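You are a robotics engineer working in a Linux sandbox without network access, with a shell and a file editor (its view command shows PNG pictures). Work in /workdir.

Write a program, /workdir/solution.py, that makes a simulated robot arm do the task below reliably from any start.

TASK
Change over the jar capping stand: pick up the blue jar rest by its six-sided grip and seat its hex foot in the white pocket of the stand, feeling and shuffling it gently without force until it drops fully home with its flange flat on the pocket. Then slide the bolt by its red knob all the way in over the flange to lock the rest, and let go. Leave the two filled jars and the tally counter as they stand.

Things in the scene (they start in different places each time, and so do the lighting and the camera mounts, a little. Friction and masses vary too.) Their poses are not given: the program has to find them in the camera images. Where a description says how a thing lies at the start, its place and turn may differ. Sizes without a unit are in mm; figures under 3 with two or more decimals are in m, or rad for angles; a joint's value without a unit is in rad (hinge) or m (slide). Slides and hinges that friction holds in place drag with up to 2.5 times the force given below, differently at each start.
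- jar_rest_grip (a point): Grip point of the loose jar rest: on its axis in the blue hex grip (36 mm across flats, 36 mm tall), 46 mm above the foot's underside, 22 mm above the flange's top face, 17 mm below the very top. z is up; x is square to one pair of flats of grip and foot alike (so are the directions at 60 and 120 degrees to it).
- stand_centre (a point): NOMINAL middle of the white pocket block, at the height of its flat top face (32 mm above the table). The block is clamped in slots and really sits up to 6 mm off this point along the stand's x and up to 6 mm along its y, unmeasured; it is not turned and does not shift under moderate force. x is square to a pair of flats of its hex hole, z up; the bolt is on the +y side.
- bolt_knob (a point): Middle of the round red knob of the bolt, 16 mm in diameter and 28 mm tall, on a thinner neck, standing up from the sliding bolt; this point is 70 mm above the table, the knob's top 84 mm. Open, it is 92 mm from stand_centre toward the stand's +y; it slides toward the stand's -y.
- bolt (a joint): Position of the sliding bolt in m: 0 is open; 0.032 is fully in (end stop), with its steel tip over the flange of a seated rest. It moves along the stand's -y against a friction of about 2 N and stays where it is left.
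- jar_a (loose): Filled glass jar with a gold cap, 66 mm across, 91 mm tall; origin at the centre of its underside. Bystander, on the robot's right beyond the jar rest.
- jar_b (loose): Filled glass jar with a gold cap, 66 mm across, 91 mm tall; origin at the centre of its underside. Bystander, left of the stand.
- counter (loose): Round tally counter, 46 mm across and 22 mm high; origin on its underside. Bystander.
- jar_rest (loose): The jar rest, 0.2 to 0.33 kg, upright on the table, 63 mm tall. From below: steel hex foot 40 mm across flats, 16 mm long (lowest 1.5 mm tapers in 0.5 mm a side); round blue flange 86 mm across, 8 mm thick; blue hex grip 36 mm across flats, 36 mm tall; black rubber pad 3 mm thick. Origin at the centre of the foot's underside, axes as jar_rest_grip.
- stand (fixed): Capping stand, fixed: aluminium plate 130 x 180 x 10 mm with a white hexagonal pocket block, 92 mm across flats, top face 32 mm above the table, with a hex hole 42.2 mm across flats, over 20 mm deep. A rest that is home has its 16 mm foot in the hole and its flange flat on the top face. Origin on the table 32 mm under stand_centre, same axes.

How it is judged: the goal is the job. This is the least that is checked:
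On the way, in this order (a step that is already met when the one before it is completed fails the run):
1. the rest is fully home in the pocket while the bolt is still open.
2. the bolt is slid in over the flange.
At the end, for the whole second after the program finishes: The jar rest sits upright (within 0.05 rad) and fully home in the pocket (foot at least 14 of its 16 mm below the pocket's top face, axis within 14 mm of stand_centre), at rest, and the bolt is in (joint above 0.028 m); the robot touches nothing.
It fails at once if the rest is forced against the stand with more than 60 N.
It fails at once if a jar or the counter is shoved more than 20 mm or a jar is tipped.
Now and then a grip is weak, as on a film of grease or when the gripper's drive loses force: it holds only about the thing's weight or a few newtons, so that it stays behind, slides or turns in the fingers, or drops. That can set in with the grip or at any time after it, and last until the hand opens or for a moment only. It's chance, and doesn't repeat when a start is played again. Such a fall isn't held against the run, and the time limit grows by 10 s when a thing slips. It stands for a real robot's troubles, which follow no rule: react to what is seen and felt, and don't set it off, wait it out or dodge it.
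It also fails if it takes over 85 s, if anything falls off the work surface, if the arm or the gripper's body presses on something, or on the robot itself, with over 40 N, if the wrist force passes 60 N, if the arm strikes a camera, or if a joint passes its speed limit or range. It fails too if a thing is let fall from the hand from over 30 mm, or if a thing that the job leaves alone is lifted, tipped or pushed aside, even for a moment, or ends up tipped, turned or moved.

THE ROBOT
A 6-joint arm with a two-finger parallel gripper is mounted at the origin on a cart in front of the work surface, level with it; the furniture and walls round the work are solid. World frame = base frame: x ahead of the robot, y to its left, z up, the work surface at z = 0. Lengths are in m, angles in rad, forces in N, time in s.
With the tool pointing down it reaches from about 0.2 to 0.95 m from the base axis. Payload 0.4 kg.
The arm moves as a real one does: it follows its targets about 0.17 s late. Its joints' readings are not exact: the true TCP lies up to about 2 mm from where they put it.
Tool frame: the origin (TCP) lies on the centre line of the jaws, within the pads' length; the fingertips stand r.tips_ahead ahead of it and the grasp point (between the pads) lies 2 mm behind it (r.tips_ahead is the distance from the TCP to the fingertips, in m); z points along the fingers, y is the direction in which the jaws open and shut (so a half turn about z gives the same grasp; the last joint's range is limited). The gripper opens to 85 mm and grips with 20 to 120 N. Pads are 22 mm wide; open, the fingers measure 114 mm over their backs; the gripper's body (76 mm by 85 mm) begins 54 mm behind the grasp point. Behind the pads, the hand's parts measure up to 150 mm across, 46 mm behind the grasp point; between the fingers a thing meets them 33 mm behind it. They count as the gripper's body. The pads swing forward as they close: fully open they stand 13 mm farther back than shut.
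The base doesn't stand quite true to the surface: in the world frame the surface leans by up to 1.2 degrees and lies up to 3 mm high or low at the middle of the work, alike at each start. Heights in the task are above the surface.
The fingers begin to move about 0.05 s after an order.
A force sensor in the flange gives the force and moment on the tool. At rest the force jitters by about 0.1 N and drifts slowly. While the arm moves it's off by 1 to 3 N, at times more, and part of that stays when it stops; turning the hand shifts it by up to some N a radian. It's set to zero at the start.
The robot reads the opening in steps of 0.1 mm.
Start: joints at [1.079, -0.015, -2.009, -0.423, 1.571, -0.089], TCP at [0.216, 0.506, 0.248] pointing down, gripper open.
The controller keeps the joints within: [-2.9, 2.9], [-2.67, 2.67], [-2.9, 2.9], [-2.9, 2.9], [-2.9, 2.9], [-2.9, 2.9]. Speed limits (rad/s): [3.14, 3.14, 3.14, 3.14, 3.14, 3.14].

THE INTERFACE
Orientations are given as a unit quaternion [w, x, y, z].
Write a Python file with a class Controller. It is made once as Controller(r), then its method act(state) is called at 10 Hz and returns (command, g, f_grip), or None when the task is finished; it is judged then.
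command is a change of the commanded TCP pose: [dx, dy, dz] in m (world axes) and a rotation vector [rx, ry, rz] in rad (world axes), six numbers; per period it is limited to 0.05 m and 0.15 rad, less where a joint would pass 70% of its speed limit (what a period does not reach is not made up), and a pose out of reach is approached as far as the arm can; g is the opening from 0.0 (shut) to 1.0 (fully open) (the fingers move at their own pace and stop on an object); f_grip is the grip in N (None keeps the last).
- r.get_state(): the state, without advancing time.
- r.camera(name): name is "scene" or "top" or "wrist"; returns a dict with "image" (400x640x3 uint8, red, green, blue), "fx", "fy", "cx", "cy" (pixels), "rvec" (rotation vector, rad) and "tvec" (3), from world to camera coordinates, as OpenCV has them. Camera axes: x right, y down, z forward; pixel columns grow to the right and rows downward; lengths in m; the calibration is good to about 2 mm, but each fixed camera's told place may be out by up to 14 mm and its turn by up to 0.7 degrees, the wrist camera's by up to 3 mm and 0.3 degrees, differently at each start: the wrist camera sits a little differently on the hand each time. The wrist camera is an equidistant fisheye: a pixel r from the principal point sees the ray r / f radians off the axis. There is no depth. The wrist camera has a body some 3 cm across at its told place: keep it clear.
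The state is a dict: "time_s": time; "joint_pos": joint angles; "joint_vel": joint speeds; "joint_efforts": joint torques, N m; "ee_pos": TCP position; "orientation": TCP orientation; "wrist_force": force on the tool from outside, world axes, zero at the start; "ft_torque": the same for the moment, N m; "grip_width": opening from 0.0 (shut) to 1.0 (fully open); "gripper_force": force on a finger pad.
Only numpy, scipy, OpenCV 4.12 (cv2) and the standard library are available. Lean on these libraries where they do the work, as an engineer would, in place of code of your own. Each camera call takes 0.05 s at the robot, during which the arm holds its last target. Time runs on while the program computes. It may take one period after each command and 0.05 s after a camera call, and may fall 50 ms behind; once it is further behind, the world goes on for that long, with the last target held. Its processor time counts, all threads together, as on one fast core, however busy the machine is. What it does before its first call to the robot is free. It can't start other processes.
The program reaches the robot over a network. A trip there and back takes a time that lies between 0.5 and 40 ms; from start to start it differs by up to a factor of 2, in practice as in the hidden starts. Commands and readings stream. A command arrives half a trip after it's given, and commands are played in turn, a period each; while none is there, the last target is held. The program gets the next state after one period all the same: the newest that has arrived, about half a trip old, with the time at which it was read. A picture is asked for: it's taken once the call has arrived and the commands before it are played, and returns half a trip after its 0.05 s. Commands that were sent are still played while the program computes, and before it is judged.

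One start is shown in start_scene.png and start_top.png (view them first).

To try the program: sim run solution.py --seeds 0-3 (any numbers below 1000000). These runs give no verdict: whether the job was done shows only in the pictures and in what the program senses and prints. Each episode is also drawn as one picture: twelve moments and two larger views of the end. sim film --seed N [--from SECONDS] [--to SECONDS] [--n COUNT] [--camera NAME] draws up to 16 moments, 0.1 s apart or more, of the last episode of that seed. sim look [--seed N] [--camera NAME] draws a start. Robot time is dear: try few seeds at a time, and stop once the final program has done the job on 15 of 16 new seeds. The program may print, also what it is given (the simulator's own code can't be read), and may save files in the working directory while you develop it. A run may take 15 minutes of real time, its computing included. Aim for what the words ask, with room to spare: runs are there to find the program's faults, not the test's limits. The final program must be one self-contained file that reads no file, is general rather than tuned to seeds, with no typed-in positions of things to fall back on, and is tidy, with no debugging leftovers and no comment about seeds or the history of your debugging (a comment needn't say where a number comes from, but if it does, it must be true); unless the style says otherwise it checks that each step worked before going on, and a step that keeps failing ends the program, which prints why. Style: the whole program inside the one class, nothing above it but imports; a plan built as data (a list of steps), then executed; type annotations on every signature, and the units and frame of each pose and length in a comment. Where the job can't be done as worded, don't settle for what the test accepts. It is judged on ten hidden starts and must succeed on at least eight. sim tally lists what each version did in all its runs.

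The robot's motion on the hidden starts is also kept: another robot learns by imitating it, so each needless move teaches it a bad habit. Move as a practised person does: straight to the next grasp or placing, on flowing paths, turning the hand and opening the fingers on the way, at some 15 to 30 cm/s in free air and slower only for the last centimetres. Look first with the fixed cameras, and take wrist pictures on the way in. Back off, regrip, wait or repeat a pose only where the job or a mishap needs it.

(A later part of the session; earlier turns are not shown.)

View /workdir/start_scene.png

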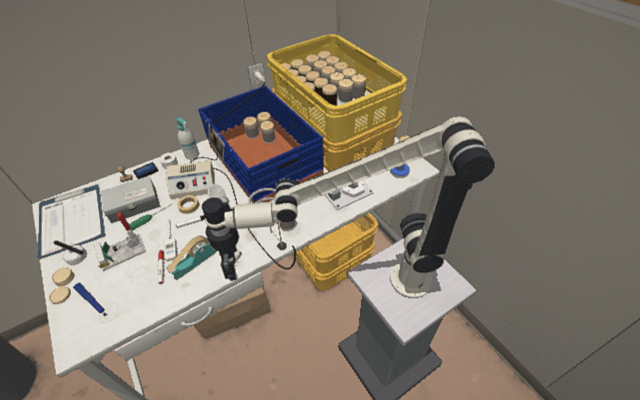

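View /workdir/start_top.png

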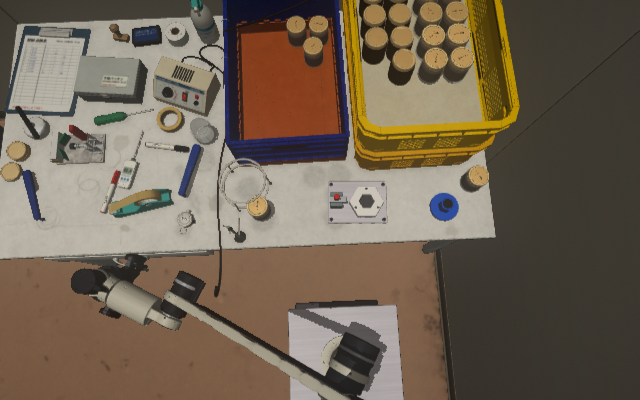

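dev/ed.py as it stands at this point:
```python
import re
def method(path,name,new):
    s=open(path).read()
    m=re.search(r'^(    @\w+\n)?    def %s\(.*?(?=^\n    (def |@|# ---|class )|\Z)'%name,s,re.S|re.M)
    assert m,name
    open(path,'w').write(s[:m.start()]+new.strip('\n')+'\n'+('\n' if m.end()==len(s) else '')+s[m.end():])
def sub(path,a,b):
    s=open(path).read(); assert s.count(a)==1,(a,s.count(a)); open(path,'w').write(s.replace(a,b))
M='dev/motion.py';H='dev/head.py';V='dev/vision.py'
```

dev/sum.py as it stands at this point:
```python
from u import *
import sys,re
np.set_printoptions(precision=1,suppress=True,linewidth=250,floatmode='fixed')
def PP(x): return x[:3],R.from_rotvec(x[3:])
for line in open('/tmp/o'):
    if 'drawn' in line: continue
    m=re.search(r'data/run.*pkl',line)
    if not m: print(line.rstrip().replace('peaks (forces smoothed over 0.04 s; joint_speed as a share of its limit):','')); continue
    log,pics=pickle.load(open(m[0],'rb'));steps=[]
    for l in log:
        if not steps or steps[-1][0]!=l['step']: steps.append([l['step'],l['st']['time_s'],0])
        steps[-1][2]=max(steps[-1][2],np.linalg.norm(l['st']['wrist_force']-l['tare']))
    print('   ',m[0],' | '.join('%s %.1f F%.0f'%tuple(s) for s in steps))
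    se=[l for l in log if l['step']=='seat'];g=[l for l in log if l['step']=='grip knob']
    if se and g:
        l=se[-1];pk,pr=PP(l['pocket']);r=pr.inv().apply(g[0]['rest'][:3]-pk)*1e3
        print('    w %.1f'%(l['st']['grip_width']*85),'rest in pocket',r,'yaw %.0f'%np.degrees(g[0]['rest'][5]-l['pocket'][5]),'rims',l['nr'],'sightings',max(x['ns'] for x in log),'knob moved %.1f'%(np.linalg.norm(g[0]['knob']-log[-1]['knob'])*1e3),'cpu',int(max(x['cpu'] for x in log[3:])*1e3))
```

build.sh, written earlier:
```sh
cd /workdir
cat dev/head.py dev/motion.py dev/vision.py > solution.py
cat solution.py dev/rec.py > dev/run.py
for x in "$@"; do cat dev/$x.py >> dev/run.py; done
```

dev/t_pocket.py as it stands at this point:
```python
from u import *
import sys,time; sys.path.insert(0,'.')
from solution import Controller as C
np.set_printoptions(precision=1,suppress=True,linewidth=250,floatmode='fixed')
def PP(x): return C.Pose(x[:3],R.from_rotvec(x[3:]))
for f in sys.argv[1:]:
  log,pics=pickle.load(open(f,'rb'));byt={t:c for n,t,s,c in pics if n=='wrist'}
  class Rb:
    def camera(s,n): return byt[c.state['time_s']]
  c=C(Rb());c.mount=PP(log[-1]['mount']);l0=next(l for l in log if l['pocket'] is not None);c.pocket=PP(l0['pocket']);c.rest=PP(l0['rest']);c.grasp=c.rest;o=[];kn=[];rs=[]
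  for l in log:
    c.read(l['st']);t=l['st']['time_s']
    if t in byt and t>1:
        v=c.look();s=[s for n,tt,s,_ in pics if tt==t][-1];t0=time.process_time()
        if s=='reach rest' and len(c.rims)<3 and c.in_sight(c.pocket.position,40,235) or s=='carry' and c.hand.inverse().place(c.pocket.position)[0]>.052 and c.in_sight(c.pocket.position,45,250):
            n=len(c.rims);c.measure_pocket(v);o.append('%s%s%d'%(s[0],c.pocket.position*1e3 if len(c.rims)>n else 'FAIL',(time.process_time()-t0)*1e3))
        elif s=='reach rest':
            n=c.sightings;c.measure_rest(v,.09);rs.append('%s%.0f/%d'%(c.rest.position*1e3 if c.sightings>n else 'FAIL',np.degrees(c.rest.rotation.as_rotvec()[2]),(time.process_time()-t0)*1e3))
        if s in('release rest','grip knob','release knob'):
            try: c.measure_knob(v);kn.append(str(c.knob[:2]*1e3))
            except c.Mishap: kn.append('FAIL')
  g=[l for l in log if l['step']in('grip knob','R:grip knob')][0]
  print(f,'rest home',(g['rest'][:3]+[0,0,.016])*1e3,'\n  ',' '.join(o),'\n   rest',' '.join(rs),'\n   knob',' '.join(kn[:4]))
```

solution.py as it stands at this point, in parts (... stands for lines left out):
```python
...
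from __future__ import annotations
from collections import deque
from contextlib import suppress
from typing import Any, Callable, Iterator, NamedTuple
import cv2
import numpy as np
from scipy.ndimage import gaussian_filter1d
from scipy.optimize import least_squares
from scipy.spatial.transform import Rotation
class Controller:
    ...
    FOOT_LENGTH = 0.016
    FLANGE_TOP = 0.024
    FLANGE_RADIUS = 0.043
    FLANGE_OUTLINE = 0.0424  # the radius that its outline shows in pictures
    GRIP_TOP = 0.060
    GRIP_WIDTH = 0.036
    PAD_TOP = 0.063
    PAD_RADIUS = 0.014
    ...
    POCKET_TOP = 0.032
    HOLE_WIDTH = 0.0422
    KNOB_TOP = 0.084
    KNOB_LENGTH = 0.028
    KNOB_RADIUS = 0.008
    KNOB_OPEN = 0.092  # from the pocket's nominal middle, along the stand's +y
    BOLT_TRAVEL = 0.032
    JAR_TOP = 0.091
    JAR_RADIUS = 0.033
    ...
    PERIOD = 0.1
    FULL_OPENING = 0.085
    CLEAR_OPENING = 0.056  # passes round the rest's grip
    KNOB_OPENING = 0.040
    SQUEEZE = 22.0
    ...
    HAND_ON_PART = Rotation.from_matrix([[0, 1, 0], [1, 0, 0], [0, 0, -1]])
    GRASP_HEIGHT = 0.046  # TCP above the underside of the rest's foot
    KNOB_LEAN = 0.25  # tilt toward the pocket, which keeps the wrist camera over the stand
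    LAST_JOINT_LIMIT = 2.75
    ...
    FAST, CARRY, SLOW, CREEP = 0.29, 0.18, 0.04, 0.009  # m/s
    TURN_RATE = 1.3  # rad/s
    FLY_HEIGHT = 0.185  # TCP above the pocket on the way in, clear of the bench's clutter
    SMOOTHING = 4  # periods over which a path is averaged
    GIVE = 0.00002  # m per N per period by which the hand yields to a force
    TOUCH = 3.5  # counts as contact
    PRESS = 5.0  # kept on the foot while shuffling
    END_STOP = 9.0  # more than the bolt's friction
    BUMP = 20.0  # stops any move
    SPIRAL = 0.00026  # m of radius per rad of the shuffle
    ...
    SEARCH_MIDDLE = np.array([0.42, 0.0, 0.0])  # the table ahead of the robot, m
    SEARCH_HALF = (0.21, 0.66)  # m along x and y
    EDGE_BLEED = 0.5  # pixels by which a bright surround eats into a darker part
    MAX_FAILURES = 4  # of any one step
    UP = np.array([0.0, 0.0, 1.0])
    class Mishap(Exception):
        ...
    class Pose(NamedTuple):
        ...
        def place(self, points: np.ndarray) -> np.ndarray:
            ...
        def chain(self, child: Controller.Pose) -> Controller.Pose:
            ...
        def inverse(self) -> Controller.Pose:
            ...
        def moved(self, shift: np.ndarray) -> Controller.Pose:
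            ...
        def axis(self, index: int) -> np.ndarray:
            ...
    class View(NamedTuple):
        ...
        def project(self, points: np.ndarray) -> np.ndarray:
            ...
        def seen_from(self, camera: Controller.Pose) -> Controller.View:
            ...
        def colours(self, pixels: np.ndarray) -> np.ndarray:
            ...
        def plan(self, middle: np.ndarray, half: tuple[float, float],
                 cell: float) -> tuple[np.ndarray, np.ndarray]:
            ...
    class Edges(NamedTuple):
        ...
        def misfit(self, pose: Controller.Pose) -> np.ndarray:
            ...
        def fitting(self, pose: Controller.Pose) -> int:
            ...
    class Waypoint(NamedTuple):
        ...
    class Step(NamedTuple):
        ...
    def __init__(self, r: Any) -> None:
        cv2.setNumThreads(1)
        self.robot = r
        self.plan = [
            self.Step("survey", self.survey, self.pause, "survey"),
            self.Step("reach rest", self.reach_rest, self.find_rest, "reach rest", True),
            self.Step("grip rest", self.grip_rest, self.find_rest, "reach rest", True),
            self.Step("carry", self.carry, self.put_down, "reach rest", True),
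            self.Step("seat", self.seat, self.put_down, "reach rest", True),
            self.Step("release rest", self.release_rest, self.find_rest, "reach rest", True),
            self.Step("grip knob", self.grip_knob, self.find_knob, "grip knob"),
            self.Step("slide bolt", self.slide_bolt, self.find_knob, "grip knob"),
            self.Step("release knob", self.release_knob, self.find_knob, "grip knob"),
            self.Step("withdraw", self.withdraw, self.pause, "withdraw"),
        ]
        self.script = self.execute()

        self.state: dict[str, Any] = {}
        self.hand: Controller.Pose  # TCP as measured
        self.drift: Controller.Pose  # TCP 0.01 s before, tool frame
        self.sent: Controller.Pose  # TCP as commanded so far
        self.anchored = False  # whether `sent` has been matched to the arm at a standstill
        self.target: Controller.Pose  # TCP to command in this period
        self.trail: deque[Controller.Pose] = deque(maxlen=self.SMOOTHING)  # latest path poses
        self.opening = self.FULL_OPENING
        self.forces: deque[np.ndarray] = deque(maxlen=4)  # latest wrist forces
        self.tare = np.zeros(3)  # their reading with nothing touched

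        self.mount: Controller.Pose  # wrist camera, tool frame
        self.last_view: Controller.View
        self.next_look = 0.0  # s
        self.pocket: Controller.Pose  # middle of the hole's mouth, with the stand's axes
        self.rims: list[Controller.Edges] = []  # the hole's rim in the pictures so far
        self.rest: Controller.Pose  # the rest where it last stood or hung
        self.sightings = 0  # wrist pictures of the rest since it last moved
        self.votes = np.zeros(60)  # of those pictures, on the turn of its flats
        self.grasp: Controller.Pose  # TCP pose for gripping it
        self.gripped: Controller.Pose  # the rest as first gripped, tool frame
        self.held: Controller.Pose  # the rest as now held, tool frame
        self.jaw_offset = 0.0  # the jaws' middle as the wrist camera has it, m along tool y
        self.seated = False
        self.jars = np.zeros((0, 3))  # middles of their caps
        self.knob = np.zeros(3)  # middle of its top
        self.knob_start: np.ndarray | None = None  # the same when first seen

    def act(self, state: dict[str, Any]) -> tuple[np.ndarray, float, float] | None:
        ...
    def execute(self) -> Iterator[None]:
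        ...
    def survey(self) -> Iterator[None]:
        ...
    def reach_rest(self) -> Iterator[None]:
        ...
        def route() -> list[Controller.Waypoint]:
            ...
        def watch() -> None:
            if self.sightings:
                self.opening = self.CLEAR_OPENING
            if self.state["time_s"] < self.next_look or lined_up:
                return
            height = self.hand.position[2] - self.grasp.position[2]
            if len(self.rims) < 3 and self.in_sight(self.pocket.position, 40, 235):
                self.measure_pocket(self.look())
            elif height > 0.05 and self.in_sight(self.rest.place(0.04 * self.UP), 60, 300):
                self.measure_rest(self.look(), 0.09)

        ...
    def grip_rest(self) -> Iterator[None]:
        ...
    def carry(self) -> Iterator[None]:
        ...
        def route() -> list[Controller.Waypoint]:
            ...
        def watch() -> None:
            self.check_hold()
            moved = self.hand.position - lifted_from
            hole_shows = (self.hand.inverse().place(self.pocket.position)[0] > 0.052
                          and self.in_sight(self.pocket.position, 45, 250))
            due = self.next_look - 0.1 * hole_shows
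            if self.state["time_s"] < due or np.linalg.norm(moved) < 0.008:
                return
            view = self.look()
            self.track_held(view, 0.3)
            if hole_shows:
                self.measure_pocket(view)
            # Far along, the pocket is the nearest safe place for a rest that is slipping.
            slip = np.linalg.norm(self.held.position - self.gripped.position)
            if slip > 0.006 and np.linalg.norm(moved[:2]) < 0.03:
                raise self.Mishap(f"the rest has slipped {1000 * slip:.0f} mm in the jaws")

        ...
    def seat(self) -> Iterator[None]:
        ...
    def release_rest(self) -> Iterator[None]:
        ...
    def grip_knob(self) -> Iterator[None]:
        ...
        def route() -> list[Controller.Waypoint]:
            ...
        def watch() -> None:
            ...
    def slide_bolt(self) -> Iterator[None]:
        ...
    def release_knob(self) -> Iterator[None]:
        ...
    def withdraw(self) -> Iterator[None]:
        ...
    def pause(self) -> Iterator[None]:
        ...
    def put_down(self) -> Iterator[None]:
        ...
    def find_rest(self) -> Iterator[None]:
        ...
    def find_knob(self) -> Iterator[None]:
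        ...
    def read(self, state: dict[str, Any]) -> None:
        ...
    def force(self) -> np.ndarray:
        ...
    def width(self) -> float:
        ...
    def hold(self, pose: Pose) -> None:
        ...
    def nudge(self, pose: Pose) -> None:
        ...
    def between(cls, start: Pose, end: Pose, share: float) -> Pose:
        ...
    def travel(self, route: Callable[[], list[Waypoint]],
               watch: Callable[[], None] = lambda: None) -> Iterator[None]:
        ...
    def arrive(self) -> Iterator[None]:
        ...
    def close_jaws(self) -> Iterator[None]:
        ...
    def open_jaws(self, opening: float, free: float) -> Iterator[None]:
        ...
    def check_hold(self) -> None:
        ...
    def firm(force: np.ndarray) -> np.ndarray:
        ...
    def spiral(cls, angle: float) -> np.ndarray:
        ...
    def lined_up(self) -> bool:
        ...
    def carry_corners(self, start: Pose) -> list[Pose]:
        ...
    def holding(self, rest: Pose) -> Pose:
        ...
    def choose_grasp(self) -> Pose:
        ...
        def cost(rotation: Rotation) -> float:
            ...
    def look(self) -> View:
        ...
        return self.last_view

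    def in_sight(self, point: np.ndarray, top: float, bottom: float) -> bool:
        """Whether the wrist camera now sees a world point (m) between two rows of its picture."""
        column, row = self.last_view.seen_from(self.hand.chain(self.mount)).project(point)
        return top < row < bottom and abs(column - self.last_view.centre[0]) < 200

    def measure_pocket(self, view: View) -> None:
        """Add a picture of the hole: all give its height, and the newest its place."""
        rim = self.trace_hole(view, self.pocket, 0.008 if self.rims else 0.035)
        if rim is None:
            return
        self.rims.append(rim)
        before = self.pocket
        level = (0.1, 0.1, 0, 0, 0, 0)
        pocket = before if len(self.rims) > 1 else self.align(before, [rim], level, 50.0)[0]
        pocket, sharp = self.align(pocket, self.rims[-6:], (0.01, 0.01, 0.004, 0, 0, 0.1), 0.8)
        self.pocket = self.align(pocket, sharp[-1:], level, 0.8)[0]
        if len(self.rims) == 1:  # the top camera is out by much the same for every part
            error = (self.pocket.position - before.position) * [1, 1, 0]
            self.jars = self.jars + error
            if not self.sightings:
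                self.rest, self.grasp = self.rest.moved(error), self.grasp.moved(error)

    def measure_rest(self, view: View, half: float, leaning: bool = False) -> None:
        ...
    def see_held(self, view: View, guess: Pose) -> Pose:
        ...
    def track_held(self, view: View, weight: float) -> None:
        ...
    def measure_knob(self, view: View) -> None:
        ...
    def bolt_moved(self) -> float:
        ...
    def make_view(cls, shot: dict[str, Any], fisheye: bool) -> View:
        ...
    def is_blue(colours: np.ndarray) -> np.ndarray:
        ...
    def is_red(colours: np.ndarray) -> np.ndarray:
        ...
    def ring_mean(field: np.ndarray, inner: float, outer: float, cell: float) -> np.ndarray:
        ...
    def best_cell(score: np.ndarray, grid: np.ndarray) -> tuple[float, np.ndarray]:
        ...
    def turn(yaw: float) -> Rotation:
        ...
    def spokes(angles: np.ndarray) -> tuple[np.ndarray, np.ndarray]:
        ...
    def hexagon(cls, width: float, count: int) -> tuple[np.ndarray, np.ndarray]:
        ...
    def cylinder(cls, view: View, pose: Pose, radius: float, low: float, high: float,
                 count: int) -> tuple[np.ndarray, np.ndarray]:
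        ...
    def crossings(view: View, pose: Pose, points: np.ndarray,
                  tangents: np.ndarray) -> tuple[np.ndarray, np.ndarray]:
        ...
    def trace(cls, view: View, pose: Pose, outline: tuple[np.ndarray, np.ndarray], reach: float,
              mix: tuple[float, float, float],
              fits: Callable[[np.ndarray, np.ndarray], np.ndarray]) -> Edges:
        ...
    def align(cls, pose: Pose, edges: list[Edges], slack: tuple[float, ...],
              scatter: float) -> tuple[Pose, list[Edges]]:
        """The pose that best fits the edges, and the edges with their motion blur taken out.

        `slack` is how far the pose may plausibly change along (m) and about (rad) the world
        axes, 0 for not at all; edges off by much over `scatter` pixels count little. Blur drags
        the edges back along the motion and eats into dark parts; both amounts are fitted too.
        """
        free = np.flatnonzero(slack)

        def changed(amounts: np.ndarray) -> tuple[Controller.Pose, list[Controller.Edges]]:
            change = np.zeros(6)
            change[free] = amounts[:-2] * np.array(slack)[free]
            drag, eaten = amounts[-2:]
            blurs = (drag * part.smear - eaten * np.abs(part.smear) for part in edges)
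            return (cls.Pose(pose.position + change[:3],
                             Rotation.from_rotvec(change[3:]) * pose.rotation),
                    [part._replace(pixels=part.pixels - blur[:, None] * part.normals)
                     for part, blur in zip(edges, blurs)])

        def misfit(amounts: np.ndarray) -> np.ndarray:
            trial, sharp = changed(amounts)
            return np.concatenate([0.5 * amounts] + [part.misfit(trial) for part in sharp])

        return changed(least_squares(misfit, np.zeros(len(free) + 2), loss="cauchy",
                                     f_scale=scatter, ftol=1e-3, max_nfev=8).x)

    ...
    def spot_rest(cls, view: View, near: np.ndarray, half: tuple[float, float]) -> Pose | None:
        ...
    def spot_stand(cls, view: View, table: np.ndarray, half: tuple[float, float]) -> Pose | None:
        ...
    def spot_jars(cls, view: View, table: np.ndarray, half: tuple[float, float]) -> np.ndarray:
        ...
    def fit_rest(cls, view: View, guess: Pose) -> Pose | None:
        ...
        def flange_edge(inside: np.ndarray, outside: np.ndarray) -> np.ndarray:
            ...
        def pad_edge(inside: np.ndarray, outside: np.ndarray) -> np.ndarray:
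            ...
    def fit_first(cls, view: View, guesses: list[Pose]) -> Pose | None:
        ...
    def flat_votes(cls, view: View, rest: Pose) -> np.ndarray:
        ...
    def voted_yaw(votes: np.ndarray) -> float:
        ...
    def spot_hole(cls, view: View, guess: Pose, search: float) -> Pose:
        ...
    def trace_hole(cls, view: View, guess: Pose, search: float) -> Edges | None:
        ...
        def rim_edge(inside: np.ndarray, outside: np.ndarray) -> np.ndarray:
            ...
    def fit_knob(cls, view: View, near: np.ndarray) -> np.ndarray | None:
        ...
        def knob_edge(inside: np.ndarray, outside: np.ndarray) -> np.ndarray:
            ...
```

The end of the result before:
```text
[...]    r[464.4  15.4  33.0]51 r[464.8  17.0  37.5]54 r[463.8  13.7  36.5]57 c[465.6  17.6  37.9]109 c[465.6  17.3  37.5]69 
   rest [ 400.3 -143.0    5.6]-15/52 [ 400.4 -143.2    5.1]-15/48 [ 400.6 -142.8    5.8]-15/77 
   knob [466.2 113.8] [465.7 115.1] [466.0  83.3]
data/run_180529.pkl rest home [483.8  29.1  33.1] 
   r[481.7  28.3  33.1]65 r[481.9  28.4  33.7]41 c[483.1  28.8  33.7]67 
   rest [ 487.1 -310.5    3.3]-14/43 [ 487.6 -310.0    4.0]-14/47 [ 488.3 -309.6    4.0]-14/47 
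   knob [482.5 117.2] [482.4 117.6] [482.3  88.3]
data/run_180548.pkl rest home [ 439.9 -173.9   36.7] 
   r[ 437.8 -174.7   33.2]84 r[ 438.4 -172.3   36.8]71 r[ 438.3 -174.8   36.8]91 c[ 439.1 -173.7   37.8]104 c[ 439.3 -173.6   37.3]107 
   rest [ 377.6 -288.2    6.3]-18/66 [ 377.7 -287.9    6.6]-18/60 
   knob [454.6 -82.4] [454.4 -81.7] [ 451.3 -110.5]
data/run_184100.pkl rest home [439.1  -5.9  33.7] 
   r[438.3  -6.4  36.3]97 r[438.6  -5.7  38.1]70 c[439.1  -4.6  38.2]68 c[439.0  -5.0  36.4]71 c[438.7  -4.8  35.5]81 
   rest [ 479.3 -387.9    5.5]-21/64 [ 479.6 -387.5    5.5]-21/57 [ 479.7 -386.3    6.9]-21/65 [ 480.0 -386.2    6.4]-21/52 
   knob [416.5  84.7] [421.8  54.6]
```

```bash
cd /workdir; cat > dev/e7.py <<'E'
from ed import *
sub(V,'''              scatter: float) -> tuple[Pose, list[Edges]]:''','''              scatter: float, both_ways: bool = False) -> tuple[Pose, list[Edges]]:''')
sub(V,'''count little. Blur drags
        the edges back along the motion and eats into dark parts; both amounts are fitted too.
''','''count little. Blur eats
        into dark parts and drags edges back along the motion. Both amounts are fitted too, the
        drag only if the pictures were taken moving `both_ways`, as it looks like a shift otherwise.
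''')
sub(V,'drag, eaten = amounts[-2:]','drag, eaten = amounts[-2] * both_ways, amounts[-1]')
sub(M,'''        pocket, sharp = self.align(pocket, self.rims[-6:], (0.01, 0.01, 0.004, 0, 0, 0.1), 0.8)
''','''        pocket, sharp = self.align(pocket, self.rims[-6:], (0.01, 0.01, 0.004, 0, 0, 0.1), 0.8,
                                   both_ways=returning and len(self.rims) > 1)
''')
sub(M,'def measure_pocket(self, view: View) -> None:','def measure_pocket(self, view: View, returning: bool) -> None:')
sub(M,'self.measure_pocket(self.look())','self.measure_pocket(self.look(), returning=False)')
sub(M,'self.measure_pocket(view)','self.measure_pocket(view, returning=True)')
sub(M,'elif height > 0.05 and','elif height > 0.04 and')
E
python3 dev/e7.py; sed -i "s/c.measure_pocket(v)/c.measure_pocket(v,s=='carry')/" dev/t_pocket.py; cat > dev/inj.py <<'E'
B2=Controller
class Controller(B2):
    used=set();left=0
    def seat(s):
        if 'off' in CFG and 'off' not in s.used:
            s.used.add('off'); s.pocket=s.pocket.moved(np.array(CFG['off']))
        yield from B2.seat(s)
    def act(s,st):
        out=B2.act(s,st)
        if out is None: return out
        c,g,f=out;step=s.rec.step
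        if 'stay' in CFG and 'stay' not in s.used:
            if step=='carry' or step=='R:carry':
                if g>0: s.used.add('stay')
                else: g=.0372/.085
        if 'knob' in CFG and 'knob' not in s.used:
            if step=='slide bolt' and s.knob_start[1]-st['ee_pos'][1]>.01: g=.018/.085 if s.knob_start[1]-st['ee_pos'][1]<.03 else 0
            if step.startswith('R:sl') or step.startswith('R:release k'): s.used.add('knob')
        if 'drop' in CFG and 'drop' not in s.used and step=='carry' and np.linalg.norm(st['ee_pos'][:2]-s.pocket.position[:2])<CFG['drop']:
            s.used.add('drop');s.left=CFG.get('n',3);print('drop',st['time_s'])
        if s.left>0: s.left-=1;g=max(g,CFG.get('w',.039)/.085)
        return c,g,f
E
cat > dev/go.sh <<'E'
# go.sh seed cfg
cd /workdir; sh dev/build.sh inj; echo "CFG=$2" >> dev/run.py; sim run dev/run.py --seeds $1 > /tmp/o; python3 dev/sum.py
E
sh dev/go.sh 29 "dict(stay=1,knob=1,off=[.002,-.002,0])"; sh dev/go.sh 30 "dict(drop=.19)"; sh dev/go.sh 32 "dict(drop=.095)"
```

```text
seed 29: ran (22.06 s)
   {'wrist_N': 13.68, 'joint_speed': 0.27}
  printed:
    6.3 s, carry: the rest has slipped 9 mm in the jaws
    17.1 s, slide bolt: the knob slipped out of the jaws
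    20.8 s: the rest is seated and the bolt is in.
    data/run_180126.pkl survey 0.0 F0 | reach rest 0.1 F3 | grip rest 5.6 F8 | carry 5.9 F2 | R:carry 6.3 F2 | reach rest 7.2 F2 | grip rest 7.8 F11 | carry 8.1 F6 | seat 12.3 F8 | release rest 14.2 F12 | grip knob 14.3 F12 | slide bolt 16.1 F11 | R:slide bolt 17.1 F1 | grip knob 17.4 F3 | slide bolt 18.7 F9 | release knob 19.5 F12 | withdraw 19.8 F2
    w 35.4 rest in pocket [ -1.2   0.5 -16.3] yaw 0 rims 6 sightings 4 knob moved 29.6 cpu 168
1 run
seed 30: ran (21.56 s)
   {'wrist_N': 24.85, 'joint_speed': 0.32}
  printed:
    drop 7.325
    7.5 s, carry: the rest is not to be seen between the jaws
    20.3 s: the rest is seated and the bolt is in.
    data/run_177791.pkl survey 0.0 F0 | reach rest 0.1 F4 | grip rest 5.4 F7 | carry 5.7 F5 | R:carry 7.5 F3 | reach rest 9.6 F3 | grip rest 11.3 F15 | carry 11.6 F5 | seat 13.9 F3 | release rest 16.1 F9 | grip knob 16.3 F25 | slide bolt 18.0 F25 | release knob 19.0 F19 | withdraw 19.3 F2
    w 35.6 rest in pocket [  0.9   0.1 -19.0] yaw -0 rims 5 sightings 5 knob moved 28.9 cpu 301
1 run
seed 32: ran (21.48 s)
   {'wrist_N': 21.7, 'joint_speed': 0.28}
  printed:
    drop 8.1167
    8.2 s, carry: the rest is not to be seen between the jaws
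    20.2 s: the rest is seated and the bolt is in.
    data/run_186034.pkl survey 0.0 F0 | reach rest 0.1 F3 | grip rest 5.5 F6 | carry 5.8 F4 | R:carry 8.2 F3 | reach rest 10.4 F3 | grip rest 12.0 F13 | carry 12.3 F4 | seat 14.2 F3 | release rest 15.9 F8 | grip knob 16.1 F17 | slide bolt 17.8 F16 | release knob 18.9 F23 | withdraw 19.2 F2
    w 35.4 rest in pocket [  0.6  -0.0 -15.2] yaw -0 rims 7 sightings 5 knob moved 29.2 cpu 193
1 run
```

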